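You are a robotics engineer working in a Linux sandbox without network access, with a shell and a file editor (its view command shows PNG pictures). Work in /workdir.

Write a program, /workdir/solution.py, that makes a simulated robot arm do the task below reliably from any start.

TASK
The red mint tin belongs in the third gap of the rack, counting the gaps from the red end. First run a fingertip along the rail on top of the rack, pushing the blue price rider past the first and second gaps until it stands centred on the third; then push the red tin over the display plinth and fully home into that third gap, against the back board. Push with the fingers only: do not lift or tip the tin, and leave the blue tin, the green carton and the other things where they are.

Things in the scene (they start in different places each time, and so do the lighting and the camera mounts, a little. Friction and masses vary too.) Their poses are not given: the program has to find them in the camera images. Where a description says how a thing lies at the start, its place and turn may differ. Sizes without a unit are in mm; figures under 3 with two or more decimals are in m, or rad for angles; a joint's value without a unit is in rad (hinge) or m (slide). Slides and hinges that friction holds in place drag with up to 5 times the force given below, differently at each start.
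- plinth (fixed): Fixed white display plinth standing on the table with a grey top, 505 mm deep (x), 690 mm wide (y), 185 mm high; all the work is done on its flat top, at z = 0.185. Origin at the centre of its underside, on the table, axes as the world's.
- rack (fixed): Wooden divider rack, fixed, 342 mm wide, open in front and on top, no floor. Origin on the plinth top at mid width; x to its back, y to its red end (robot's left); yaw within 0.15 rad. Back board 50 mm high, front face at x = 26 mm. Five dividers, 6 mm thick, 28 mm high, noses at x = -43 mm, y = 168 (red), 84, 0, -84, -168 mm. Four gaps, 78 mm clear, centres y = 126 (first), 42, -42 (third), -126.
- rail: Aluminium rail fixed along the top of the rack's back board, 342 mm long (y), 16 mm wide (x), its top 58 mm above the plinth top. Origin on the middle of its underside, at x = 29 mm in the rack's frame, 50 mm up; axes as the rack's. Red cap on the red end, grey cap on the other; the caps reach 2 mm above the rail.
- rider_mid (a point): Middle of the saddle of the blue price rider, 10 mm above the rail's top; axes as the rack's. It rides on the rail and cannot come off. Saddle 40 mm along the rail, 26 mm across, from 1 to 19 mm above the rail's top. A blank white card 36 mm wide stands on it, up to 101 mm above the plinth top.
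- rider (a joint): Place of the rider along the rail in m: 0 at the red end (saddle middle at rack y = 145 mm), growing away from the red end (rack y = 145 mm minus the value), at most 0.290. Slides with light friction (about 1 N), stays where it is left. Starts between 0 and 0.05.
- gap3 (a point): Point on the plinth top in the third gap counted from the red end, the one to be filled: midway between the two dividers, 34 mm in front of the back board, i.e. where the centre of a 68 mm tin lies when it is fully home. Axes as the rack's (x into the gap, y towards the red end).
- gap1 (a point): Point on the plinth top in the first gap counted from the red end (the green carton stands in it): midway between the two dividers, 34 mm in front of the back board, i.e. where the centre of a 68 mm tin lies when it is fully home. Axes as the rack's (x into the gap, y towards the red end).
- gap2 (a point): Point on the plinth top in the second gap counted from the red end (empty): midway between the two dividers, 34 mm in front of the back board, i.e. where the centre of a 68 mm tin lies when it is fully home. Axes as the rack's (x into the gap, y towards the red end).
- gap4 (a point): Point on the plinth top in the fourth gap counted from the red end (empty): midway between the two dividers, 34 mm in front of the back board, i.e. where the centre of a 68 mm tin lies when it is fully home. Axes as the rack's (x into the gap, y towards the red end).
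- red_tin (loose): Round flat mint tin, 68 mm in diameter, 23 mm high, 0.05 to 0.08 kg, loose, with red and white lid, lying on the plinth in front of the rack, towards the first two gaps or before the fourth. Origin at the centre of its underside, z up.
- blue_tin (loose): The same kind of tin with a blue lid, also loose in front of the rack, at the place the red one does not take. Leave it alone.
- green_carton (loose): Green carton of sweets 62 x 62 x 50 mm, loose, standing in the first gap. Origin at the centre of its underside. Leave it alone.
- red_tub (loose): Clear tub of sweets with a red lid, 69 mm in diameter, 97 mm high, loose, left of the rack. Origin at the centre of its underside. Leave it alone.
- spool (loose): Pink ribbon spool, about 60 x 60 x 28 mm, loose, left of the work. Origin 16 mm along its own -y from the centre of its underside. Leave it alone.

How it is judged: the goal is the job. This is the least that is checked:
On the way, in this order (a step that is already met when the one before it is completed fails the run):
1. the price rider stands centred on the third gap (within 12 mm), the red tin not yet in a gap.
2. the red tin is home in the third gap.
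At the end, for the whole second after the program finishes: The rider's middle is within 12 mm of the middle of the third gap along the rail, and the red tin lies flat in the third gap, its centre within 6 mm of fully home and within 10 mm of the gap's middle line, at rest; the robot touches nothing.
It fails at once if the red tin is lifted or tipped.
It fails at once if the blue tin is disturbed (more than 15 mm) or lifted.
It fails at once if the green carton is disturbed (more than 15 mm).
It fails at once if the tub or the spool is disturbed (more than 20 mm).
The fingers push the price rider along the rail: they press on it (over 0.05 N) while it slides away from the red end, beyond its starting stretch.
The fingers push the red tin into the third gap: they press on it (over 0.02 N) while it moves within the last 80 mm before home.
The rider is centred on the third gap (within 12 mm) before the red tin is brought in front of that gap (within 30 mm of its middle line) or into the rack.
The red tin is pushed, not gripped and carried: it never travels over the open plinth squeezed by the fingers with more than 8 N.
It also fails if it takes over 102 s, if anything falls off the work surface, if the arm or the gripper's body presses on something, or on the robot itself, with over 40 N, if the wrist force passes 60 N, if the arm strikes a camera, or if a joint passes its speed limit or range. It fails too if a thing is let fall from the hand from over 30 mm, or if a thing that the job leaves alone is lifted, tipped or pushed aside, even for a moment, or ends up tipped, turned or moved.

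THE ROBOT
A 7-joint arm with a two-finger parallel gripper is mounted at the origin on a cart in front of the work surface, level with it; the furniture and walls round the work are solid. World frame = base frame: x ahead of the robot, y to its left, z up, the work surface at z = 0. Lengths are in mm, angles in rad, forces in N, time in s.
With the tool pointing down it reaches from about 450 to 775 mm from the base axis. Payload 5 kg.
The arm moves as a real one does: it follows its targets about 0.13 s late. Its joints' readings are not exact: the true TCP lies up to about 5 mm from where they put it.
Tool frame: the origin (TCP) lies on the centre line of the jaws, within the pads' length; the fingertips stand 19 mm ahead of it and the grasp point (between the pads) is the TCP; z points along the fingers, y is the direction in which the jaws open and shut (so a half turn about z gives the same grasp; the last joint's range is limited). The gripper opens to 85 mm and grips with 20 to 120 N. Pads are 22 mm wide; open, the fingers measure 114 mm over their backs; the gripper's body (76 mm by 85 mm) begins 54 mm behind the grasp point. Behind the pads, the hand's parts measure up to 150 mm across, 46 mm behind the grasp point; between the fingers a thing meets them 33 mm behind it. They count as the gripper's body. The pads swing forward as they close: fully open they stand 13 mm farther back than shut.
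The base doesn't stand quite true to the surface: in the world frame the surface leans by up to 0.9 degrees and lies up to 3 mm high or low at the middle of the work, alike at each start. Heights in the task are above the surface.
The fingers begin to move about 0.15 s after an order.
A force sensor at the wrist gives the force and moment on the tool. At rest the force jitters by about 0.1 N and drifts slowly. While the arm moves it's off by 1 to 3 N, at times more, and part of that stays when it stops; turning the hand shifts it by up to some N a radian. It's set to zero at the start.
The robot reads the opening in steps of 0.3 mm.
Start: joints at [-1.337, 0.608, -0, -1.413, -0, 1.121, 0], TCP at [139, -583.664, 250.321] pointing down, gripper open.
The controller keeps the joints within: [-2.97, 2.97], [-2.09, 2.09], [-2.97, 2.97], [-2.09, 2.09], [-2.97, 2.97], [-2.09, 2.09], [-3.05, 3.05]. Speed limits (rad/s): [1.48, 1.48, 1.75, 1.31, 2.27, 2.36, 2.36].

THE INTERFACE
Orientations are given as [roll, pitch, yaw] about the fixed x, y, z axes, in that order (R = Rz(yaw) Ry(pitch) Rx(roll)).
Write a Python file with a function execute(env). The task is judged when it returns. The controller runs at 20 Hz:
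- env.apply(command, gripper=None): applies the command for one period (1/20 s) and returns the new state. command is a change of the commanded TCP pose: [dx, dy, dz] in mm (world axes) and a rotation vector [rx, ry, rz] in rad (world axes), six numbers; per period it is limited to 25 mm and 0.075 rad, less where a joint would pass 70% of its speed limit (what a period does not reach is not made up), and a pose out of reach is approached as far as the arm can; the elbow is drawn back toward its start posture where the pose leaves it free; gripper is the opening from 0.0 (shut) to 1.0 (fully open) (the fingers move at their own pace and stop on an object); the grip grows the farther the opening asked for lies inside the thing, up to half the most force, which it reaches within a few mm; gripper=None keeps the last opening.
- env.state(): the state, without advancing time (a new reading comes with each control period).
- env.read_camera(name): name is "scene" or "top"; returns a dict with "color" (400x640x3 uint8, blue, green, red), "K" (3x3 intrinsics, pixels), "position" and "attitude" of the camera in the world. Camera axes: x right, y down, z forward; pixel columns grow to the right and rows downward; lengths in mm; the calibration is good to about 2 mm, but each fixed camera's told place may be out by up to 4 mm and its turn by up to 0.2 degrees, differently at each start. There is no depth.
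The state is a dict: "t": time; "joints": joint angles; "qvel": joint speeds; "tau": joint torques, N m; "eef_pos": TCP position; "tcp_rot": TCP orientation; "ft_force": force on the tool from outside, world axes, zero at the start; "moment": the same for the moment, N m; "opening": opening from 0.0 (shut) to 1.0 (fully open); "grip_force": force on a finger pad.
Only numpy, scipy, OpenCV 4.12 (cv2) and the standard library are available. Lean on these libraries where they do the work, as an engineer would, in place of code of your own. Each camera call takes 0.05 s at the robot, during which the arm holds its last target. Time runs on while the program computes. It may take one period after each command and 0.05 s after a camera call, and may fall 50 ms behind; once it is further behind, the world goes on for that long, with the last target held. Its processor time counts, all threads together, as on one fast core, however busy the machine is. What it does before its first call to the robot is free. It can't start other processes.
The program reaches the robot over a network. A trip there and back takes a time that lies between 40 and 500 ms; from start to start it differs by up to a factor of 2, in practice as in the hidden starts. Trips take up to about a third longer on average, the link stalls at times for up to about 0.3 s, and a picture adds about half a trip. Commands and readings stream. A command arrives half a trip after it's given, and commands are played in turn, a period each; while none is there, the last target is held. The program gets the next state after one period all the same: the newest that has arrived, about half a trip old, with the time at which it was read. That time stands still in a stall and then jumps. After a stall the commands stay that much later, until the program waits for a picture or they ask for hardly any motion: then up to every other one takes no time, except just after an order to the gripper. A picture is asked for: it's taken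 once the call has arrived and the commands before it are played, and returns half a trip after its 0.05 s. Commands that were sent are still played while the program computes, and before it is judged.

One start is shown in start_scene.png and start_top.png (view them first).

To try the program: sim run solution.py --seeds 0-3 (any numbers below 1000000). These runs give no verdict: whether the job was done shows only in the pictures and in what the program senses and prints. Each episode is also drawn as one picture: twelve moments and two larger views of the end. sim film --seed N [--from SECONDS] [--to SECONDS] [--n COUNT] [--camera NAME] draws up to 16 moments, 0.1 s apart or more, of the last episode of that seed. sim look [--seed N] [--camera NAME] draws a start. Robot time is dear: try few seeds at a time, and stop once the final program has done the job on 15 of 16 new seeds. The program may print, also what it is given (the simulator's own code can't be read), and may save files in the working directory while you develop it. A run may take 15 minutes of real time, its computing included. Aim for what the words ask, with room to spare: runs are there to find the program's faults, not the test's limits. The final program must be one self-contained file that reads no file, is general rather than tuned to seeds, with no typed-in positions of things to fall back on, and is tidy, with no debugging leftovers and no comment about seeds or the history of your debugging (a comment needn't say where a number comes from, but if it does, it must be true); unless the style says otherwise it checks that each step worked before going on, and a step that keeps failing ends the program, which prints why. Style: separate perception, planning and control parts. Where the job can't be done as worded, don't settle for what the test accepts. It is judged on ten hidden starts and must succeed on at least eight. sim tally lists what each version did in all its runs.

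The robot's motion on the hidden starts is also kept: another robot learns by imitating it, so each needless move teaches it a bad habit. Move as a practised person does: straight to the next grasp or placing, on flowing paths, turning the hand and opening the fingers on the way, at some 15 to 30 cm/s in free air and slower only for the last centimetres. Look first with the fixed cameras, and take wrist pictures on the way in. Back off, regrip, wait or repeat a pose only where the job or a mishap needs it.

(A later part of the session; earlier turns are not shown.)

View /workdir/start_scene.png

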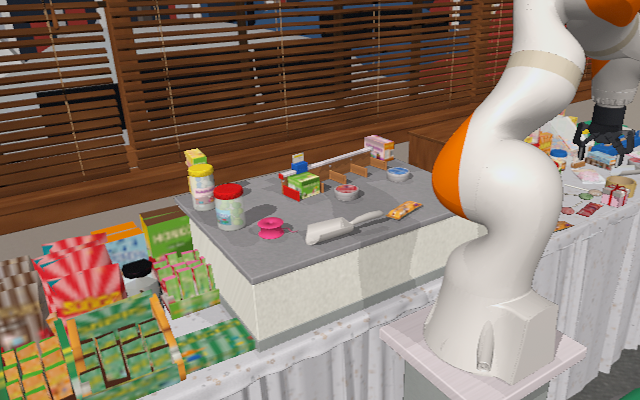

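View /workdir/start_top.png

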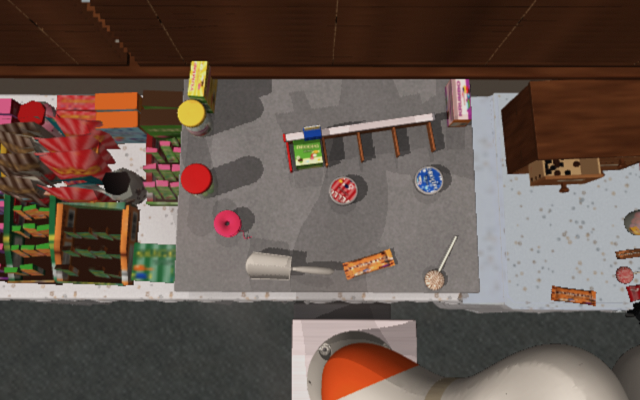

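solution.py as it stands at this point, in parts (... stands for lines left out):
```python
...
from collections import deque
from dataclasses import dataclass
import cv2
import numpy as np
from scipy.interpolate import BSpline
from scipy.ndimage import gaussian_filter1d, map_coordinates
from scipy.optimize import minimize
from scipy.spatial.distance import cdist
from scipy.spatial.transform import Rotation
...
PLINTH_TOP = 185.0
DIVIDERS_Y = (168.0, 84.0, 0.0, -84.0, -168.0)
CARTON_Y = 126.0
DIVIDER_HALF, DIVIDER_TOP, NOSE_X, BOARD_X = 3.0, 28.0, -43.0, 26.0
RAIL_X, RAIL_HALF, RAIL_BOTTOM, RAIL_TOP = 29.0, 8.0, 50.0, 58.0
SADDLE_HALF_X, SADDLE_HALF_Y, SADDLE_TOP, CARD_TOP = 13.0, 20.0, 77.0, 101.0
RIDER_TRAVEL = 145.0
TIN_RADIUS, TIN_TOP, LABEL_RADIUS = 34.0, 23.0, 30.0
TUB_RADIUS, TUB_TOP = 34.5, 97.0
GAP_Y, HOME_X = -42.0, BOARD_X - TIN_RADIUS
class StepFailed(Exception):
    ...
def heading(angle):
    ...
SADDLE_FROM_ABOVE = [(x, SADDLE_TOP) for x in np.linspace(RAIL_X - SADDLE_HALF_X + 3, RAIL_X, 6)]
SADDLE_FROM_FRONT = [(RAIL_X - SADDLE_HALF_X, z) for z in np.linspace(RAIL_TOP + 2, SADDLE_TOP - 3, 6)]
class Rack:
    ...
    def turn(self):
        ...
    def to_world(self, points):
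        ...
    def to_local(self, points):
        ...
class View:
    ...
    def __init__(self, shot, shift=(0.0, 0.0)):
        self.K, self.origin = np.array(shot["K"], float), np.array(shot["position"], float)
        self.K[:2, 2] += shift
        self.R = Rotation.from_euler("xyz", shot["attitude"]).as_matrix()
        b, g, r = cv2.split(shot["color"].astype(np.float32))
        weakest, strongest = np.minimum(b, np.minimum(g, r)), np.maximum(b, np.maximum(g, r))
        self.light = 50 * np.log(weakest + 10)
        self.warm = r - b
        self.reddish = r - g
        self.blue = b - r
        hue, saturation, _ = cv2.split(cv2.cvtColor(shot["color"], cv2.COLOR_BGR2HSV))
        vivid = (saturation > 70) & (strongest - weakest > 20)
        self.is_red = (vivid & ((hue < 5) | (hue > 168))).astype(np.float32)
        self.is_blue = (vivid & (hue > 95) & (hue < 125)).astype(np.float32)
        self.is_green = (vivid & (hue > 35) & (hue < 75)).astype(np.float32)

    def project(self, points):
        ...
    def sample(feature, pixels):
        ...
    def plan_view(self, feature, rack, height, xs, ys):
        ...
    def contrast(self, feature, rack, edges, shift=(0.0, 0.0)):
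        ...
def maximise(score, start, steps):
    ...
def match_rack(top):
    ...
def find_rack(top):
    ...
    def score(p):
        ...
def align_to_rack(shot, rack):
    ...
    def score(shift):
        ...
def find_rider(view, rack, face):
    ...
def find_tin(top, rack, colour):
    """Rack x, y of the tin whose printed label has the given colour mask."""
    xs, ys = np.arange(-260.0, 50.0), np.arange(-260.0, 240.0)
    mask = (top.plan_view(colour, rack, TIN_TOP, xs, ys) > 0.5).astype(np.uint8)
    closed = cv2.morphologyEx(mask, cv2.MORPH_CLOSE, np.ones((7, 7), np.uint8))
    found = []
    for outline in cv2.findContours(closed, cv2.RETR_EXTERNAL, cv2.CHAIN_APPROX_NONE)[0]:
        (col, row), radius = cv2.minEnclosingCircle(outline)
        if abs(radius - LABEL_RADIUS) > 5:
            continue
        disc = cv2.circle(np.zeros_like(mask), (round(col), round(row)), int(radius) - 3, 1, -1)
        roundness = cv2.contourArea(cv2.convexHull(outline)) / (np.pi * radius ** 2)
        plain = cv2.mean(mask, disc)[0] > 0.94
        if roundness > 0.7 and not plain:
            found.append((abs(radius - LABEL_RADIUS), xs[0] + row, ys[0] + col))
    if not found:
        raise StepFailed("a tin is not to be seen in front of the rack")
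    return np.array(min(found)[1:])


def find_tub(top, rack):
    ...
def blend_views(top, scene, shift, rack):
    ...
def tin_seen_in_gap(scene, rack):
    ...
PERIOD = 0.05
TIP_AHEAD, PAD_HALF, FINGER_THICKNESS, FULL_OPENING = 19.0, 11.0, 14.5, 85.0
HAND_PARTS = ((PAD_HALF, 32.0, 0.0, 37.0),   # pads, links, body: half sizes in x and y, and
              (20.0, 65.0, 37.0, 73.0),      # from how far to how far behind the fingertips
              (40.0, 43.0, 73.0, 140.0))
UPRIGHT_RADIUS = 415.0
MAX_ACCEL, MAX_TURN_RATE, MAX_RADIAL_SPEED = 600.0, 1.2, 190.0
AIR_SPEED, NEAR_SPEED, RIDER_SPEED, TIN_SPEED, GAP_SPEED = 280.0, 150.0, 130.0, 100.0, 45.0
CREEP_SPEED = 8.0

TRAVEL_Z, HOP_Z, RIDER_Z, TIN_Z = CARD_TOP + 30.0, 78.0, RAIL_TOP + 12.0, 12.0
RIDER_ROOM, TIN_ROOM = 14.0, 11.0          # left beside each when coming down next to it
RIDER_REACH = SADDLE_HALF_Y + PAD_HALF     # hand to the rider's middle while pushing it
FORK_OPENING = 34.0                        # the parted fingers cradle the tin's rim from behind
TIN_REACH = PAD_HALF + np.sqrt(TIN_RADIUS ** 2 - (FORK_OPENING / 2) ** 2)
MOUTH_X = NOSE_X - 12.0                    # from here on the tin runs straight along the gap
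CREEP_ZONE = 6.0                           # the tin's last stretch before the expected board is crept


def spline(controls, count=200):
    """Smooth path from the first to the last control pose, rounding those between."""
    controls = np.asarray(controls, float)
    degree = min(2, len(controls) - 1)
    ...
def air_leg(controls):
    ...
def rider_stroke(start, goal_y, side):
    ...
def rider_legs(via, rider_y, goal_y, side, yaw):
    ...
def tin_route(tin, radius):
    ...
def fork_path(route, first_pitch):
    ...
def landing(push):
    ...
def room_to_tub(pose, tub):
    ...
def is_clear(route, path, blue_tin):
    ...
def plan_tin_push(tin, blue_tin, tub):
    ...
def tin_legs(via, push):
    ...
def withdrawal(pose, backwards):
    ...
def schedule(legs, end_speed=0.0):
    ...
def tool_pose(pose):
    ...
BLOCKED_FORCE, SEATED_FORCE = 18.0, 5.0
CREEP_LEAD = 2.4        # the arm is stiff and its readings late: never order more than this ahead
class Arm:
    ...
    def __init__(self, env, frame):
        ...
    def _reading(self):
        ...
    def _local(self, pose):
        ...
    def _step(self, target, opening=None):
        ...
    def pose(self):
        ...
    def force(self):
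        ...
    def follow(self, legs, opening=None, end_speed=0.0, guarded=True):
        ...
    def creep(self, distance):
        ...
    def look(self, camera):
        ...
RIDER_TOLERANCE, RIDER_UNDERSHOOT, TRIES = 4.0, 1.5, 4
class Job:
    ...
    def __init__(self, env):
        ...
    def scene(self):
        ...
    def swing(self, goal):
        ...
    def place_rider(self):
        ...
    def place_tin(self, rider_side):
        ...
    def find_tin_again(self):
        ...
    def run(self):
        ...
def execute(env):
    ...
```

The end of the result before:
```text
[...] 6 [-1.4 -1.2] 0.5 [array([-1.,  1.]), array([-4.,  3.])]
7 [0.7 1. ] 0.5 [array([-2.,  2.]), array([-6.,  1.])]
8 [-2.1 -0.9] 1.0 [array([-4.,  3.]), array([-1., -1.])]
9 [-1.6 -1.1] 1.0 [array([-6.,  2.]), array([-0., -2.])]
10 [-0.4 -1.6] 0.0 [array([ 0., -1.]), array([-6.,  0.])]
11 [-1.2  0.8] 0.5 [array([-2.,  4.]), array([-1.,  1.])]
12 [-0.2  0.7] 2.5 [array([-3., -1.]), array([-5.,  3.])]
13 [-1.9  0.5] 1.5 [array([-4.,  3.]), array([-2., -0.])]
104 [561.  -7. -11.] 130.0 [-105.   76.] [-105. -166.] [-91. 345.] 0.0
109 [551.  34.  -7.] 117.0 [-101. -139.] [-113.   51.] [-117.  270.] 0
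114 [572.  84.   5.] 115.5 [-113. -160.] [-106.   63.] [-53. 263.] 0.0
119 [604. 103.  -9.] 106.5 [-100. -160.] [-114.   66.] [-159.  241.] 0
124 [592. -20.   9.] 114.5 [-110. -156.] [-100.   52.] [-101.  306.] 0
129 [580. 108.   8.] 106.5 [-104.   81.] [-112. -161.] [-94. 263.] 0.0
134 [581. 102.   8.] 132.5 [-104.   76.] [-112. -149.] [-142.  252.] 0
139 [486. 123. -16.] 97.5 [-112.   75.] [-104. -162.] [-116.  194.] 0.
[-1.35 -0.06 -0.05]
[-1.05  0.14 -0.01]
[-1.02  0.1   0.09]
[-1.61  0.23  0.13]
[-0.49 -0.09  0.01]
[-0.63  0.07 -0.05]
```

```bash
cd /workdir; sed -i 's/self.light = 50 \* np.log(weakest + 10)/self.light = weakest/; s/CREEP_ZONE = 6.0/CREEP_ZONE = 5.0/' solution.py
(cat solution.py; sed 's/    #FAULT/    a.frame=f0=Rack(*f0.to_world([0,-7,0])[:2],f0.yaw)/' dev/tail.py) > dev/f1.py
(cat solution.py; sed 's/    #FAULT/    a.frame=f0=Rack(*f0.to_world([0,5,0])[:2],f0.yaw); job.push[:,1]+=np.linspace(0,1,len(job.push)).clip(0,.6)\/.6*8/' dev/tail.py) > dev/f2.py
sim run dev/f1.py --seeds 6-6; sim run dev/f2.py --seeds 5-5
```

```text
seed 6: ran (21.26 s, 0.19 s of it while the program computed)
  peaks (forces smoothed over 0.04 s; joint_speed as a share of its limit): {'wrist_N': 21.39, 'joint_speed': 0.56}
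  printed:
    rack [562.76  48.55  -0.03] blend [1.6 1.2] push0 [-117.04, -204.66, 12.0, 1.51, 0.0] tub [-30. 263.] 460.4
    contact err -0.1 creep s 1.5 F [-6.9 -0.3  2.3]
    Done: the red tin is home and the rider 0.5 mm from the gap's middle.
    t 17.45 slip 9.0 track [ 0.02  0.   -0.06  0.   -0.  ] riders [-7.0, -0.5, -0.5]
    tub moved [0. 0.]
    TOP rider 0.0 tin [-0.7 -1. ] blue [0. 0.]
seed 6 drawn, picture: /workdir/pics/film_17_6.png
1 run
seed 5: ran (20.31 s, 0.28 s of it while the program computed)
  peaks (forces smoothed over 0.04 s; joint_speed as a share of its limit): {'wrist_N': 16.72, 'joint_speed': 0.55}
  printed:
    rack [584.19  50.8   -0.06] blend [1.8 2.4] push0 [-109.79, 102.23, 12.0, -1.57, 0.0] tub [-119.  298.] 110.3
    contact err 3.6 creep s 1.8 F [-6.7 -2.3  2.8]
    Done: the red tin is home and the rider 0.5 mm from the gap's middle.
    t 16.35 slip -5.0 track [ 0.02 -0.   -0.06 -0.   -0.  ] riders [7.0, -0.5, -0.5]
    tub moved [0. 0.]
    TOP rider 0.5 tin [0. 7.] blue [0. 0.]
seed 5 drawn, picture: /workdir/pics/film_18_5.png
1 run
```

```bash
cd /workdir; python - <<'E'
import pickle
from solution import *
l,sh,r,s=pickle.load(open('dev/log_7.pkl','rb')); r=Rack(*r)
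ims=[]
for c,shf in((sh[-1][2],(0,0)),(sh[-2][2],s)):
    v=View(c,shf); o=v.project(r.to_world([0,-42,30])).astype(int)-[30,25]
    ims.append(cv2.resize(c['color'][o[1]:o[1]+50,o[0]:o[0]+60],None,fx=10,fy=10,interpolation=cv2.INTER_CUBIC))
cv2.imwrite('dev/a.png',np.hstack(ims))
for c,g,st in l[-110:-20:3]: print(r.to_local(st['eef_pos']).round(1),(st['ft_force']@r.turn()).round(1),round(st['grip_force'],1))
E
(cat solution.py; sed 's/    #FAULT/    job.push=job.push[:75]/' dev/tail.py) > dev/f3.py; sim run dev/f3.py --seeds 7-7
```

View /workdir/dev/a.png

```text
[-108.    92.    31.1] [ 0.  -0.1  0.7] 0.1
[-108.4   80.6   31. ] [0.5 0.4 0.5] 0.1
[-113.2   64.    31. ] [ 0.6  0.2 -0.1] 0.1
[-119.6   51.5   31. ] [-0.2 -0.   1.3] 0.1
[-124.2   39.8   31. ] [ 0.2  0.6 -0.1] 0.1
[-126.5   27.6   31. ] [0.  0.5 0.1] 0.1
[-126.5   15.3   31. ] [-0.9  0.   0.9] 0.1
[-124.6    4.4   31. ] [-0.4  0.7  0.6] 0.1
[-119.6   -8.5   31. ] [-1.  -0.8  0.1] 0.1
[-112.6  -19.6   31. ] [-0.1 -1.3  0.9] 0.1
[-104.4  -27.2   31. ] [ 0.1 -0.5  0.2] 0.1
[-95.8 -30.7  31. ] [ 0.7 -0.4  1. ] 0.1
[-88.8 -31.5  31. ] [-0.  -0.8  0.4] 0.1
[-82.5 -31.6  31. ] [-0.9 -1.3  0.4] 0.3
[-75.8 -31.6  31. ] [-0.2 -1.3  0.3] 0.2
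[-68.7 -31.6  31. ] [-0.5 -0.6  0.6] 0.1
[-61.8 -31.6  31. ] [-0.4 -0.9  0.2] 0.2
[-57.  -31.7  31. ] [-0.4 -0.9 -0.3] 0.2
[-53.5 -31.6  31. ] [-0.2 -0.9  0.2] 0.1
[-51.3 -31.6  31. ] [-0.4 -1.2  0.2] 0.2
[-50.  -31.7  31. ] [-0.6 -0.9  0.4] 0.2
[-49.3 -31.7  31. ] [-0.4 -0.8 -0. ] 0.2
[-48.5 -31.6  31. ] [-0.2 -1.   0. ] 0.1
[-47.4 -31.6  31. ] [-0.1 -0.9  0.9] 0.1
[-46.6 -31.6  31. ] [-0.5 -0.6  0.4] 0.1
[-45.8 -31.7  31. ] [-0.1 -0.8  0.1] 0.1
[-44.8 -31.7  31. ] [-0.5 -0.9  0.1] 0.1
[-43.9 -31.6  31. ] [-0.5 -0.7  0.3] 0.2
[-43.3 -31.7  31. ] [-4.2 -1.3  1.5] 1.8
[-42.7 -31.8  30.9] [-10.   -2.9   4.6] 4.6
seed 7: ran (29.07 s, 0.19 s of it while the program computed)
  peaks (forces smoothed over 0.04 s; joint_speed as a share of its limit): {'wrist_N': 20.82, 'joint_speed': 0.53}
  printed:
    rack [583.68  73.19  -0.08] blend [-1.3 -0.8] push0 [-108.69, -197.25, 12.0, 1.58, 0.0] tub [-81. 265.] 449.3
    contact err None creep s 3.6 F [-0.8 -0.4 -0.2]
    contact err 2.9 creep s 1.7000000000000002 F [-7.   0.6  2.3]
    Done: the red tin is home and the rider 0.5 mm from the gap's middle.
    t 25.1833 slip 2.5 track [ 0.01  0.   -0.07  0.   -0.  ] riders [-1.0, -0.5, -0.5]
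    tub moved [0. 0.]
    TOP rider 0.0 tin [-0.   0.5] blue [0. 0.]
seed 7 drawn, picture: /workdir/pics/film_19_7.png
1 run
```

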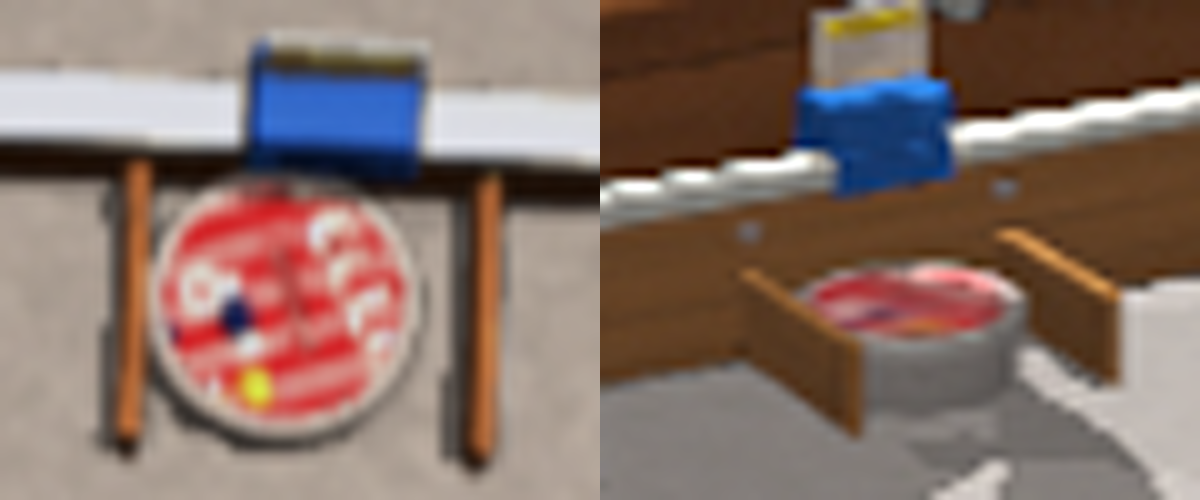

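```bash
cd /workdir; python - <<'E'
s=open('solution.py').read()
a="found.append((abs(radius - LABEL_RADIUS), xs[0] + row, ys[0] + col))"
assert a in s
s=s.replace(a,"found.append(np.array([xs[0] + row, ys[0] + col]))").replace("return np.array(min(found)[1:])","return min(found, key=lambda tin: np.linalg.norm(tin - [HOME_X, GAP_Y]))")
s=s.replace('''"""Rack x, y of the tin whose printed label has the given colour mask."""''','''"""Rack x, y of the tin with a printed label of this colour; the tub and the spool are plain."""''')
open('solution.py','w').write(s)
t=s.replace("        if roundness > 0.7","        print('C',round(radius,1),round(roundness,2),round(cv2.mean(mask, disc)[0],2),round(xs[0]+row),round(ys[0]+col))\n        if roundness > 0.7")
open('dev/dbg.py','w').write(t+open('dev/lk.py').read().replace("from solution import *",""))
E
python dev/dbg.py > dev/o.txt; grep -c '^1' dev/o.txt; grep -e 'not' -e 'no ' dev/o.txt; grep ^C dev/o.txt | sort -k4 -n | (head -3; tail -8);  grep ^C dev/o.txt | sort -k2 -n | sed -n '1,3p;$p'; grep ^C dev/o.txt | sort -k3 -n | head -3; cat solution.py; awk 'length>105' solution.py
```

```text
40
C 33.5 0.13 0.13 -10 166
C 27.1 0.31 0.19 24 -224
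C 25.4 0.34 0.2 -232 224
C 25.4 0.34 0.2 -232 224
C 26.5 0.23 0.57 -96 238
C 27.1 0.31 0.19 24 -224
C 34.6 0.47 0.98 -102 236
C 33.5 0.13 0.13 -10 166
C 26.5 0.23 0.57 -96 238
C 30.0 0.27 0.62 -81 238
"""Slide the price rider to the third gap of the rack, then push the red tin into that gap.

Lengths are in mm, angles in rad, forces in N. "Rack coordinates" have their origin on the
plinth top at the rack's mid width, x towards the back board and y towards the red end.
"""
from collections import deque
from dataclasses import dataclass

import cv2
import numpy as np
from scipy.interpolate import BSpline
from scipy.ndimage import gaussian_filter1d, map_coordinates
from scipy.optimize import minimize
from scipy.spatial.distance import cdist
from scipy.spatial.transform import Rotation

cv2.setNumThreads(1)

# Dimensions of the things, in rack coordinates.
PLINTH_TOP = 185.0
DIVIDERS_Y = (168.0, 84.0, 0.0, -84.0, -168.0)
CARTON_Y = 126.0
DIVIDER_HALF, DIVIDER_TOP, NOSE_X, BOARD_X = 3.0, 28.0, -43.0, 26.0
RAIL_X, RAIL_HALF, RAIL_BOTTOM, RAIL_TOP = 29.0, 8.0, 50.0, 58.0
SADDLE_HALF_X, SADDLE_HALF_Y, SADDLE_TOP, CARD_TOP = 13.0, 20.0, 77.0, 101.0
RIDER_TRAVEL = 145.0
TIN_RADIUS, TIN_TOP, LABEL_RADIUS = 34.0, 23.0, 30.0
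TUB_RADIUS, TUB_TOP = 34.5, 97.0
GAP_Y, HOME_X = -42.0, BOARD_X - TIN_RADIUS


class StepFailed(Exception):
    """A step of the job could not be completed."""


def heading(angle):
    """Unit vectors in the plane for one angle or an array of angles."""
    return np.stack([np.cos(angle), np.sin(angle)], axis=-1)


# ---------------------------------------------------------------------------- perception

# Lines along the saddle, as (x, z): its top for the top camera, its front for the scene camera.
SADDLE_FROM_ABOVE = [(x, SADDLE_TOP) for x in np.linspace(RAIL_X - SADDLE_HALF_X + 3, RAIL_X, 6)]
SADDLE_FROM_FRONT = [(RAIL_X - SADDLE_HALF_X, z) for z in np.linspace(RAIL_TOP + 2, SADDLE_TOP - 3, 6)]


@dataclass(frozen=True)
class Rack:
    """Pose of the rack on the plinth, in the world."""
    x: float
    y: float
    yaw: float

    def turn(self):
        return Rotation.from_euler("z", self.yaw).as_matrix()

    def to_world(self, points):
        return np.asarray(points, float) @ self.turn().T + [self.x, self.y, PLINTH_TOP]

    def to_local(self, points):
        return (np.asarray(points, float) - [self.x, self.y, PLINTH_TOP]) @ self.turn()


class View:
    """One picture, its colour features and its projection."""

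    def __init__(self, shot, shift=(0.0, 0.0)):
        self.K, self.origin = np.array(shot["K"], float), np.array(shot["position"], float)
        self.K[:2, 2] += shift
        self.R = Rotation.from_euler("xyz", shot["attitude"]).as_matrix()
        b, g, r = cv2.split(shot["color"].astype(np.float32))
        weakest, strongest = np.minimum(b, np.minimum(g, r)), np.maximum(b, np.maximum(g, r))
        self.light = weakest
        self.warm = r - b
        self.reddish = r - g
        self.blue = b - r
        hue, saturation, _ = cv2.split(cv2.cvtColor(shot["color"], cv2.COLOR_BGR2HSV))
        vivid = (saturation > 70) & (strongest - weakest > 20)
        self.is_red = (vivid & ((hue < 5) | (hue > 168))).astype(np.float32)
        self.is_blue = (vivid & (hue > 95) & (hue < 125)).astype(np.float32)
        self.is_green = (vivid & (hue > 35) & (hue < 75)).astype(np.float32)

    def project(self, points):
        rays = (points - self.origin) @ self.R @ self.K.T
        return rays[..., :2] / rays[..., 2:]

    @staticmethod
    def sample(feature, pixels):
        return map_coordinates(feature, [pixels[..., 1], pixels[..., 0]], order=1, mode="nearest")

    def plan_view(self, feature, rack, height, xs, ys):
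        """The feature on a level grid in rack coordinates; rows run along xs."""
        grid = np.stack(np.meshgrid(xs, ys, [height], indexing="ij"), axis=-1)[:, :, 0]
        pixels = self.project(rack.to_world(grid)).astype(np.float32)
        return cv2.remap(feature, pixels, None, cv2.INTER_LINEAR)

    def contrast(self, feature, rack, edges, shift=(0.0, 0.0)):
        """Mean step of the feature across straight edges, left minus right as they run."""
        ends = self.project(rack.to_world(edges)) + shift
        along = ends[:, 1] - ends[:, 0]
        left = 0.7 * along[:, ::-1] * [1, -1] / np.linalg.norm(along, axis=1, keepdims=True)
        pixels = ends[:, 0] + np.linspace(0, 1, 40)[:, None, None] * along
        return np.mean(self.sample(feature, pixels + left) - self.sample(feature, pixels - left))


def maximise(score, start, steps):
    """Local maximum of score near start."""
    simplex = np.vstack([start, start + np.diag(steps)])
    options = {"initial_simplex": simplex, "xatol": 0.02, "fatol": 0.02}
    return minimize(lambda p: -score(p), start, method="Nelder-Mead", options=options).x


def match_rack(top):
    """Rough rack pose: a comb of five dividers with the green carton between the first two."""
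    step = 2.0
    comb_x, comb_y = np.arange(-56, 16, step), np.arange(-184, 186, step)
    on_divider = np.abs(comb_y[:, None] - DIVIDERS_Y).min(axis=1) <= DIVIDER_HALF
    comb = np.outer(comb_x >= NOSE_X, on_divider).astype(np.float32)
    carton = np.outer(comb_x >= -20, np.abs(comb_y - CARTON_Y) < 25).astype(np.float32)
    xs, ys = np.arange(350, 800, step), np.arange(-420, 520, step)
    reddish = np.clip(top.reddish, 0, 60)
    best_score, best = 0.6, None
    for yaw in np.linspace(-0.18, 0.18, 10):
        axes = Rack(0.0, 0.0, yaw)
        wood, green = (top.plan_view(f, axes, DIVIDER_TOP, xs, ys) for f in (reddish, top.is_green))
        scores = (cv2.matchTemplate(wood, comb, cv2.TM_CCOEFF_NORMED)
                  + 0.4 * cv2.matchTemplate(green, carton / carton.sum(), cv2.TM_CCORR))
        _, score, _, (col, row) = cv2.minMaxLoc(scores)
        if score > best_score:
            x, y, _ = axes.to_world([xs[row] - comb_x[0], ys[col] - comb_y[0], 0.0])
            best_score, best = score, Rack(x, y, yaw)
    if best is None:
        raise StepFailed("the rack is not to be seen in the top picture")
    return best


def find_rack(top):
    """Rack pose, fitted to the dividers' tops and to the rail's front edge."""
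    near, far, z = NOSE_X + 4, BOARD_X - 14, DIVIDER_TOP
    dividers = []
    for y in DIVIDERS_Y[1:]:
        dividers.append([(near, y - DIVIDER_HALF, z), (far, y - DIVIDER_HALF, z)])
        dividers.append([(far, y + DIVIDER_HALF, z), (near, y + DIVIDER_HALF, z)])
    rail = [[(RAIL_X - RAIL_HALF, 60, RAIL_BOTTOM), (RAIL_X - RAIL_HALF, -160, RAIL_BOTTOM)]]

    def score(p):
        rack = Rack(p[0], p[1], p[2] / 100)
        return top.contrast(top.warm, rack, dividers) + top.contrast(top.light, rack, rail)

    rough = match_rack(top)
    starts = [np.array([rough.x + dx, rough.y, 100 * rough.yaw + turn])
              for dx in np.arange(-6, 7, 2) for turn in np.arange(-4, 5)]
    x, y, yaw = maximise(score, max(starts, key=score), [1.0, 1.0, 1.0])
    return Rack(x, y, yaw / 100)


def align_to_rack(shot, rack):
    """Pixel shift that lays the rack's outline on its picture in the scene camera."""
    view = View(shot)
    wood = []
    for y in DIVIDERS_Y[2:]:
        left, right = y + DIVIDER_HALF, y - DIVIDER_HALF
        wood.append([(NOSE_X, right, 2), (NOSE_X, right, 20)])
        wood.append([(BOARD_X - 5, left, 0), (NOSE_X + 5, left, 0)])
        wood.append([(BOARD_X, y + 40, 0), (BOARD_X, y + 8, 0)])
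        wood.append([(RAIL_X - RAIL_HALF, y, RAIL_BOTTOM), (RAIL_X - RAIL_HALF, y + 60, RAIL_BOTTOM)])

    def score(shift):
        return view.contrast(view.reddish, rack, wood, shift)

    starts = [np.array([u, v], float) for u in range(-6, 7) for v in range(-6, 7)]
    return maximise(score, max(starts, key=score), [0.5, 0.5])


def find_rider(view, rack, face):
    """Rack y of the rider's middle, from the end of a saddle face that is farther from the red end."""
    ys = np.arange(-RIDER_TRAVEL - 30, RIDER_TRAVEL + 30, 0.5)
    pixels = view.project(rack.to_world([[(x, y, z) for y in ys] for x, z in face]))
    saddle = np.flatnonzero(view.sample(view.is_blue, pixels).mean(axis=0) > 0.5)
    if len(saddle) < 40:
        raise StepFailed("the price rider is not to be seen on the rail")
    blue = view.sample(view.blue, pixels).mean(axis=0)
    half = 0.5 * (np.median(blue[saddle]) + blue[max(saddle[0] - 12, 0)])
    inside = saddle[np.argmax(blue[saddle] > half)]
    while blue[inside - 1] > half:
        inside -= 1
    return ys[inside] + SADDLE_HALF_Y


def find_tin(top, rack, colour):
    """Rack x, y of the tin with a printed label of this colour; the tub and the spool are plain."""
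    xs, ys = np.arange(-260.0, 50.0), np.arange(-260.0, 240.0)
    mask = (top.plan_view(colour, rack, TIN_TOP, xs, ys) > 0.5).astype(np.uint8)
    closed = cv2.morphologyEx(mask, cv2.MORPH_CLOSE, np.ones((7, 7), np.uint8))
    found = []
    for outline in cv2.findContours(closed, cv2.RETR_EXTERNAL, cv2.CHAIN_APPROX_NONE)[0]:
        (col, row), radius = cv2.minEnclosingCircle(outline)
        if abs(radius - LABEL_RADIUS) > 5:
            continue
        disc = cv2.circle(np.zeros_like(mask), (round(col), round(row)), int(radius) - 3, 1, -1)
        roundness = cv2.contourArea(cv2.convexHull(outline)) / (np.pi * radius ** 2)
        plain = cv2.mean(mask, disc)[0] > 0.94
        if roundness > 0.7 and not plain:
            found.append(np.array([xs[0] + row, ys[0] + col]))
    if not found:
        raise StepFailed("a tin is not to be seen in front of the rack")
    return min(found, key=lambda tin: np.linalg.norm(tin - [HOME_X, GAP_Y]))


def find_tub(top, rack):
    """Rack x, y of the tub, from its plain red lid; None if it is not near the rack."""
    xs, ys = np.arange(-300.0, 150.0), np.arange(120.0, 420.0)
    lid = (top.plan_view(top.is_red, rack, TUB_TOP, xs, ys) > 0.5).astype(np.uint8)
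    lid = cv2.copyMakeBorder(lid, 1, 1, 1, 1, cv2.BORDER_CONSTANT)
    _, radius, _, (col, row) = cv2.minMaxLoc(cv2.distanceTransform(lid, cv2.DIST_L2, 5)[1:-1, 1:-1])
    return np.array([xs[row], ys[col]]) if radius > TUB_RADIUS - 7 else None


def blend_views(top, scene, shift, rack):
    """World offset of the rack from its place in the top picture, both cameras weighed alike."""
    depth = (rack.to_world([0.0, GAP_Y, 0.0]) - scene.origin) @ scene.R[:, 2]
    rows = np.vstack([top.R[:, :2].T, scene.R[:, :2].T, [0.0, 0.0, 1.5]])
    seen = np.r_[0.0, 0.0, shift * depth / scene.K[0, 0], 0.0]
    return np.linalg.lstsq(rows, seen, rcond=None)[0][:2]


def tin_seen_in_gap(scene, rack):
    """Whether the red label shows, in the slanting scene picture, about where home is."""
    span = np.arange(-55.0, 56.0)
    red = scene.plan_view(scene.is_red, rack, TIN_TOP, HOME_X + span, GAP_Y + span)
    mass = cv2.moments(red)
    if mass["m00"] < 0.25 * np.pi * LABEL_RADIUS ** 2:
        return False
    centre = span[0] + np.array([mass["m01"], mass["m10"]]) / mass["m00"]
    return np.linalg.norm(centre) < 18.0


# ---------------------------------------------------------------------------- planning
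# A hand pose is [x, y, z, yaw, pitch]: the point midway between the fingertips, the heading of
# the tool's x axis, and how far the hand leans towards that heading. A path is an array of closely
# spaced poses; a leg is a path and its top speed. Legs are planned in rack coordinates and
# scheduled in the world.

PERIOD = 0.05
TIP_AHEAD, PAD_HALF, FINGER_THICKNESS, FULL_OPENING = 19.0, 11.0, 14.5, 85.0
HAND_PARTS = ((PAD_HALF, 32.0, 0.0, 37.0),   # pads, links, body: half sizes in x and y, and
              (20.0, 65.0, 37.0, 73.0),      # from how far to how far behind the fingertips
              (40.0, 43.0, 73.0, 140.0))
UPRIGHT_RADIUS = 415.0
MAX_ACCEL, MAX_TURN_RATE, MAX_RADIAL_SPEED = 600.0, 1.2, 190.0
AIR_SPEED, NEAR_SPEED, RIDER_SPEED, TIN_SPEED, GAP_SPEED = 280.0, 150.0, 130.0, 100.0, 45.0
CREEP_SPEED = 8.0

TRAVEL_Z, HOP_Z, RIDER_Z, TIN_Z = CARD_TOP + 30.0, 78.0, RAIL_TOP + 12.0, 12.0
RIDER_ROOM, TIN_ROOM = 14.0, 11.0          # left beside each when coming down next to it
RIDER_REACH = SADDLE_HALF_Y + PAD_HALF     # hand to the rider's middle while pushing it
FORK_OPENING = 34.0                        # the parted fingers cradle the tin's rim from behind
TIN_REACH = PAD_HALF + np.sqrt(TIN_RADIUS ** 2 - (FORK_OPENING / 2) ** 2)
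MOUTH_X = NOSE_X - 12.0                    # from here on the tin runs straight along the gap
CREEP_ZONE = 5.0                           # the tin's last stretch before the expected board is crept


def spline(controls, count=200):
    """Smooth path from the first to the last control pose, rounding those between."""
    controls = np.asarray(controls, float)
    degree = min(2, len(controls) - 1)
    knots = np.r_[[0.0] * degree, np.linspace(0, 1, len(controls) - degree + 1), [1.0] * degree]
    return BSpline(knots, controls, degree)(np.linspace(0, 1, count))


def air_leg(controls):
    """A leg through free air that slows down as it nears its end."""
    path = spline(controls)
    remaining = np.linalg.norm(path[:, :3] - path[-1, :3], axis=1)
    return path, np.interp(remaining, [10, 40, 120], [70, NEAR_SPEED, AIR_SPEED])


def rider_stroke(start, goal_y, side):
    """Push along the rail until the rider is at goal_y; side is +1 from the red end, else -1."""
    path = spline([start, [RAIL_X, goal_y + side * RIDER_REACH, RIDER_Z, *start[3:]]])
    return path, np.interp(np.abs(path[:, 1] - path[-1, 1]), [2, 25], [30, RIDER_SPEED])


def rider_legs(via, rider_y, goal_y, side, yaw):
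    """Pass the via poses, come down on the rail beside the rider and push it along."""
    touch = rider_y + side * RIDER_REACH
    clear = touch + side * RIDER_ROOM
    approach = air_leg([*via, [RAIL_X, clear, TRAVEL_Z, yaw, 0], [RAIL_X, clear, RIDER_Z, yaw, 0],
                        [RAIL_X, touch, RIDER_Z, yaw, 0]])
    return [approach, rider_stroke(approach[0][-1], goal_y, side)]


def tin_route(tin, radius):
    """Places of the tin's centre, 1 mm apart: a line, a bend of this radius, then up the gap."""
    end = np.array([HOME_X - CREEP_ZONE, GAP_Y])
    if tin[0] > MOUTH_X - 10 and abs(tin[1] - GAP_Y) < 10:
        corners = np.array([[min(tin[0], end[0] - 5), GAP_Y], end])
    else:
        side = 1.0 if tin[1] > GAP_Y else -1.0
        centre = np.array([MOUTH_X, GAP_Y + side * radius])
        dx, dy = centre - tin
        if np.hypot(dx, dy) <= radius:
            return None
        sweep = np.arcsin(radius / np.hypot(dx, dy)) - np.arctan2(side * dy, dx)
        if not 0 <= sweep < 2.0:
            return None
        bend = centre - radius * heading(side * (np.pi / 2 - np.linspace(sweep, 0, 60)))
        corners = np.vstack([tin, bend, end])
    s = np.r_[0, np.cumsum(np.linalg.norm(np.diff(corners, axis=0), axis=1))]
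    even = np.linspace(0, s[-1], int(s[-1]) + 1)
    return np.column_stack([np.interp(even, s, column) for column in corners.T])


def fork_path(route, first_pitch):
    """Hand poses that push the tin along a route, coming upright on the way.

    The hand turns a little ahead of the route, which keeps the tin between the fingers.
    """
    step = np.gradient(route, axis=0)
    course = np.unwrap(np.arctan2(step[:, 1], step[:, 0]))
    ahead = course[np.minimum(np.arange(len(course)) + 10, len(course) - 1)]
    yaw = gaussian_filter1d(ahead, 8.0, mode="nearest")
    pitch = first_pitch * np.cos(np.pi / 2 * np.minimum(np.arange(len(yaw)) / 75.0, 1.0)) ** 2
    height = TIN_Z + 0.5 * PAD_HALF * np.sin(pitch)
    reach = TIN_REACH + PAD_HALF * (1 / np.cos(pitch) - 1) + (TIN_TOP - height) * np.tan(pitch)
    return np.column_stack([route - reach[:, None] * heading(yaw), height, yaw, pitch])


def landing(push):
    """The pose in which the hand comes down behind the tin."""
    return push[0] - np.r_[TIN_ROOM * heading(push[0, 3]), 0.0, 0.0, 0.0]


def room_to_tub(pose, tub):
    """Level distance between the tub and those parts of the hand that are about as low as its lid."""
    if tub is None:
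        return np.inf
    points = [(-half_x, y, z) for half_x, half_y, low, high in HAND_PARTS
              for y in np.linspace(-half_y, half_y, 15) for z in np.linspace(low, high, 8)]
    points = pose[:3] + Rotation.from_euler("yz", [pose[4], pose[3]]).apply(points)
    return cdist(points[points[:, 2] < TUB_TOP + 8, :2], [tub]).min() - TUB_RADIUS


def is_clear(route, path, blue_tin):
    """Whether tin and fingers keep off the dividers' noses and the blue tin."""
    noses = [(NOSE_X, y + edge) for y in DIVIDERS_Y for edge in (-DIVIDER_HALF, DIVIDER_HALF)]
    forward, left = heading(path[:, 3]), heading(path[:, 3] + np.pi / 2)
    fingers = np.vstack([path[:, :2] + a * forward + b * (FORK_OPENING / 2 + FINGER_THICKNESS) * left
                         for a in (PAD_HALF, -PAD_HALF - TIN_ROOM) for b in (-1, 0, 1)])
    return (cdist(route, noses).min() > min(TIN_RADIUS, cdist(route[:1], noses).min() - 1)
            and cdist(route, [blue_tin]).min() > 2 * TIN_RADIUS + 5
            and cdist(fingers, [blue_tin]).min() > TIN_RADIUS + 8
            and not np.any((fingers[:, 0] > NOSE_X - 3) & (np.abs(fingers[:, 1] - GAP_Y) > 36)))


def plan_tin_push(tin, blue_tin, tub):
    """The hand's path behind the tin: the widest clear bend, leaning only as the tub requires."""
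    for radius in (55.0, 45.0, 35.0, 25.0):
        route = tin_route(tin, radius)
        if route is None:
            continue
        paths = [fork_path(route, pitch) for pitch in np.linspace(0.0, 0.45, 10)]
        rooms = [min(room_to_tub(landing(path), tub), 14.0) for path in paths]
        path = paths[np.argmax(rooms)]
        if max(rooms) > 0 and is_clear(route, path, blue_tin):
            return path
    raise StepFailed("there is no clear way to push the red tin into the gap")


def tin_legs(via, push):
    """Pass the via poses, come down behind the tin and push it to just short of home."""
    low = landing(push)
    approach = air_leg([*via, [*low[:2], HOP_Z, *low[3:]], low, push[0]])
    tin_x = push[:, 0] + TIN_REACH * np.cos(push[:, 3])
    stages = [MOUTH_X - 20, MOUTH_X, HOME_X - CREEP_ZONE - 10, HOME_X - CREEP_ZONE]
    return [approach, (push, np.interp(tin_x, stages, [TIN_SPEED, GAP_SPEED, GAP_SPEED, 15.0]))]


def withdrawal(pose, backwards):
    """Draw the fingers straight off the thing in front of them, then rise."""
    back, up = np.r_[backwards, 0, 0, 0], np.r_[0, 0, TRAVEL_Z - pose[2], 0, 0]
    return spline([pose, pose + 20 * back, pose + 30 * back + up]), 200.0


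def schedule(legs, end_speed=0.0):
    """Hand poses, one per control period, flowing through the legs without a stop."""
    path = np.vstack([leg for leg, _ in legs])
    limit = np.concatenate([np.broadcast_to(speed, len(leg)) for leg, speed in legs])
    ds = np.linalg.norm(np.diff(path, axis=0) * [1, 1, 1, 30, 30], axis=1)
    keep = np.r_[True, ds > 1e-6]
    path, limit, ds = path[keep], limit[keep], ds[keep[1:]]
    if len(path) < 3:
        return path[-1:]
    s = np.r_[0, np.cumsum(ds)]
    tangent = np.gradient(path, s, axis=0)
    bend = np.linalg.norm(np.gradient(tangent[:, :3], s, axis=0), axis=1)
    radial = np.abs(np.gradient(np.hypot(path[:, 0], path[:, 1]), s))
    turning = np.hypot(tangent[:, 3], 2 * tangent[:, 4])
    speed = np.min([limit, np.sqrt(MAX_ACCEL / (bend + 1e-9)), MAX_RADIAL_SPEED / (radial + 1e-9),
                    MAX_TURN_RATE / (turning + 1e-9)], axis=0)
    speed[0], speed[-1] = 0.0, end_speed
    for i in range(1, len(s)):
        speed[i] = min(speed[i], np.sqrt(speed[i - 1] ** 2 + 2 * MAX_ACCEL * ds[i - 1]))
    for i in range(len(s) - 2, -1, -1):
        speed[i] = min(speed[i], np.sqrt(speed[i + 1] ** 2 + 2 * MAX_ACCEL * ds[i]))
    times = np.r_[0, np.cumsum(2 * ds / (speed[1:] + speed[:-1]))]
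    ticks = np.linspace(0, times[-1], int(np.ceil(times[-1] / PERIOD)) + 1)[1:]
    return np.column_stack([np.interp(ticks, times, column) for column in path.T])


def tool_pose(pose):
    """TCP position and rotation for a hand pose; near the base the hand leans to spare the elbow."""
    radius = np.hypot(pose[0], pose[1])
    lean = max(0.0, UPRIGHT_RADIUS - radius) / 330.0
    rotation = (Rotation.from_rotvec(lean * np.array([-pose[1], pose[0], 0.0]) / radius)
                * Rotation.from_euler("xyz", [np.pi, pose[4], pose[3]]))
    return pose[:3] - rotation.apply([0.0, 0.0, TIP_AHEAD]), rotation


# ---------------------------------------------------------------------------- control

BLOCKED_FORCE, SEATED_FORCE = 18.0, 5.0
CREEP_LEAD = 2.4        # the arm is stiff and its readings late: never order more than this ahead


class Arm:
    """Streams hand poses to the robot and watches the wrist force."""

    def __init__(self, env, frame):
        self.env, self.frame = env, frame
        self.state = env.state()
        self.target = self._reading()

    def _reading(self):
        rotation = Rotation.from_euler("xyz", self.state["tcp_rot"])
        tip = self.state["eef_pos"] + rotation.apply([0.0, 0.0, TIP_AHEAD])
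        return np.r_[tip, self.state["tcp_rot"][2], self.state["tcp_rot"][1]]

    def _local(self, pose):
        return np.r_[self.frame.to_local(pose[:3]), pose[3] - self.frame.yaw, pose[4]]

    def _step(self, target, opening=None):
        (p0, r0), (p1, r1) = tool_pose(self.target), tool_pose(target)
        self.state = self.env.apply(np.r_[p1 - p0, (r1 * r0.inv()).as_rotvec()], opening)
        self.target = target

    @property
    def pose(self):
        """The ordered hand pose, in rack coordinates."""
        return self._local(self.target)

    @property
    def force(self):
        """The force on the tool, in the rack's axes."""
        return self.state["ft_force"] @ self.frame.turn()

    def follow(self, legs, opening=None, end_speed=0.0, guarded=True):
        """Run through the legs. If blocked, back up to before the touch and return False."""
        world = [(np.c_[self.frame.to_world(path[:, :3]), path[:, 3:] + [self.frame.yaw, 0]], speed)
                 for path, speed in legs]
        poses = np.vstack([self.target, schedule(world, end_speed)])
        for i in range(1, len(poses)):
            self._step(poses[i], None if opening is None else opening / FULL_OPENING)
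            if guarded and i > 10 and np.linalg.norm(self.force) > BLOCKED_FORCE:
                touch = np.argmin(np.linalg.norm(poses[:i + 1, :3] - self._reading()[:3], axis=1))
                for pose in poses[max(touch - 3, 0):i][::-1]:
                    self._step(pose)
                return False
        return True

    def creep(self, distance):
        """Advance slowly along rack x. Returns the hand's rack x at contact, or None."""
        start, forward = self.pose[0], np.r_[heading(self.frame.yaw), 0, 0, 0]
        free = deque([self.force[0]], maxlen=12)
        for _ in range(int(10.0 / PERIOD)):
            reached = self._local(self._reading())[0]
            if max(np.median(free), -SEATED_FORCE) - self.force[0] > SEATED_FORCE:
                return reached
            if reached > start + distance:
                break
            free.append(self.force[0])
            room = max(reached, start) + CREEP_LEAD - self.pose[0]
            self._step(self.target + np.clip(room, 0.0, CREEP_SPEED * PERIOD) * forward)
        return None

    def look(self, camera):
        """Let the arm catch up with its target, then take a picture."""
        for _ in range(4):
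            self._step(self.target)
        shot = self.env.read_camera(camera)
        self.state = self.env.state()
        return shot


# ---------------------------------------------------------------------------- the job

RIDER_TOLERANCE, RIDER_UNDERSHOOT, TRIES = 4.0, 1.5, 4


class Job:
    """Looks at the scene once, then does the two steps, checking each."""

    def __init__(self, env):
        top_shot, scene_shot = env.read_camera("top"), env.read_camera("scene")
        top = View(top_shot)
        self.rack = find_rack(top)
        self.shift = align_to_rack(scene_shot, self.rack)
        self.rider_y = find_rider(top, self.rack, SADDLE_FROM_ABOVE)
        self.blue_tin = find_tin(top, self.rack, top.is_blue)
        self.tub = find_tub(top, self.rack)
        self.push = plan_tin_push(find_tin(top, self.rack, top.is_red), self.blue_tin, self.tub)
        dx, dy = blend_views(top, View(scene_shot), self.shift, self.rack)
        self.arm = Arm(env, Rack(self.rack.x + dx, self.rack.y + dy, self.rack.yaw))

    def scene(self):
        return View(self.arm.look("scene"), self.shift)

    def swing(self, goal):
        """Via poses that carry the hand at travel height round the robot's base towards goal."""
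        start, frame = self.arm.pose, self.arm.frame
        middle = frame.to_world((start[:3] + goal[:3]) / 2)
        middle[:2] *= max(1.0, 520.0 / np.hypot(*middle[:2]))
        x, y, _ = frame.to_local(middle)
        return [start, [x, y, TRAVEL_Z + 15, *(start[3:] + goal[3:]) / 2]]

    def place_rider(self):
        """Centre the rider on the gap; where it stops also shows the hand's true place along the rail."""
        arm, side = self.arm, 1.0
        yaw = np.copysign(np.pi / 2, self.push[0, 3])
        over = np.array([RAIL_X - 50, self.rider_y + RIDER_REACH, TRAVEL_Z, yaw, 0])
        legs = rider_legs([*self.swing(over), over], self.rider_y, GAP_Y + RIDER_UNDERSHOOT, side, yaw)
        for _ in range(TRIES):
            arm.follow(legs, opening=0.0)
            self.rider_y = find_rider(self.scene(), self.rack, SADDLE_FROM_FRONT)
            slip = arm.pose[1] - side * RIDER_REACH - self.rider_y
            touching = abs(slip) < 14.0 and abs(arm.pose[2] - RIDER_Z) < 1.0
            if touching:
                x, y, _ = arm.frame.to_world([0.0, slip, 0.0])
                arm.frame = Rack(x, y, arm.frame.yaw)
            to_go = side * (self.rider_y - GAP_Y)
            if touching and -1.5 * RIDER_TOLERANCE <= to_go <= RIDER_TOLERANCE:
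                return side
            if touching and to_go > 0:
                legs = [rider_stroke(arm.pose, GAP_Y, side)]
            else:
                lift = withdrawal(arm.pose, [0.0, side])
                side = 1.0 if self.rider_y > GAP_Y else -1.0
                legs = [lift, *rider_legs([lift[0][-1]], self.rider_y, GAP_Y, side, yaw)]
        raise StepFailed(f"the rider stays {self.rider_y - GAP_Y:.0f} mm off the third gap")

    def place_tin(self, rider_side):
        """Push the tin into the gap until the wrist feels the back board."""
        arm = self.arm
        _, y, _, yaw, _ = arm.pose
        y += rider_side * 12.0
        via = [arm.pose, [RAIL_X - 4, y, HOP_Z, yaw, 0]]
        if rider_side * (self.push[0, 1] - y) < 0:
            via.append([RAIL_X - 90, y, HOP_Z, yaw, 0])
        for _ in range(TRIES - 1):
            arrived = arm.follow(tin_legs(via, self.push), FORK_OPENING, end_speed=CREEP_SPEED)
            contact = arm.creep(CREEP_ZONE + 14.0) if arrived else None
            arm.follow([withdrawal(arm.pose, -heading(arm.pose[3]))], guarded=False)
            scene = self.scene()
            if contact is not None and tin_seen_in_gap(scene, self.rack):
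                return scene
            tin = self.find_tin_again()
            if abs(tin[0] - HOME_X) < 3.0 and abs(tin[1] - GAP_Y) < 7.0:
                return scene
            self.push = plan_tin_push(tin, self.blue_tin, self.tub)
            via = self.swing(self.push[0])
        raise StepFailed("the red tin does not go home in the third gap")

    def find_tin_again(self):
        """Swing out of the top camera's sight, then find the red tin anew."""
        arm = self.arm
        aside = np.array([-200.0, -380.0, TRAVEL_Z + 15, 0, 0])
        if not arm.follow([air_leg([arm.pose, aside])]):
            raise StepFailed("the arm is blocked on its way out of the camera's sight")
        top = View(arm.look("top"))
        return find_tin(top, self.rack, top.is_red)

    def run(self):
        scene = self.place_tin(self.place_rider())
        offset = find_rider(scene, self.rack, SADDLE_FROM_FRONT) - GAP_Y
        if abs(offset) > 2 * RIDER_TOLERANCE:
            raise StepFailed(f"the tin is home, but the rider is now {offset:.0f} mm off the gap")
        print(f"Done: the red tin is home and the rider {abs(offset):.1f} mm from the gap's middle.")


def execute(env):
    try:
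        Job(env).run()
    except StepFailed as reason:
        print(f"Stopped: {reason}.")
        """Centre the rider on the gap; where it stops also shows the hand's true place along the rail."""
```

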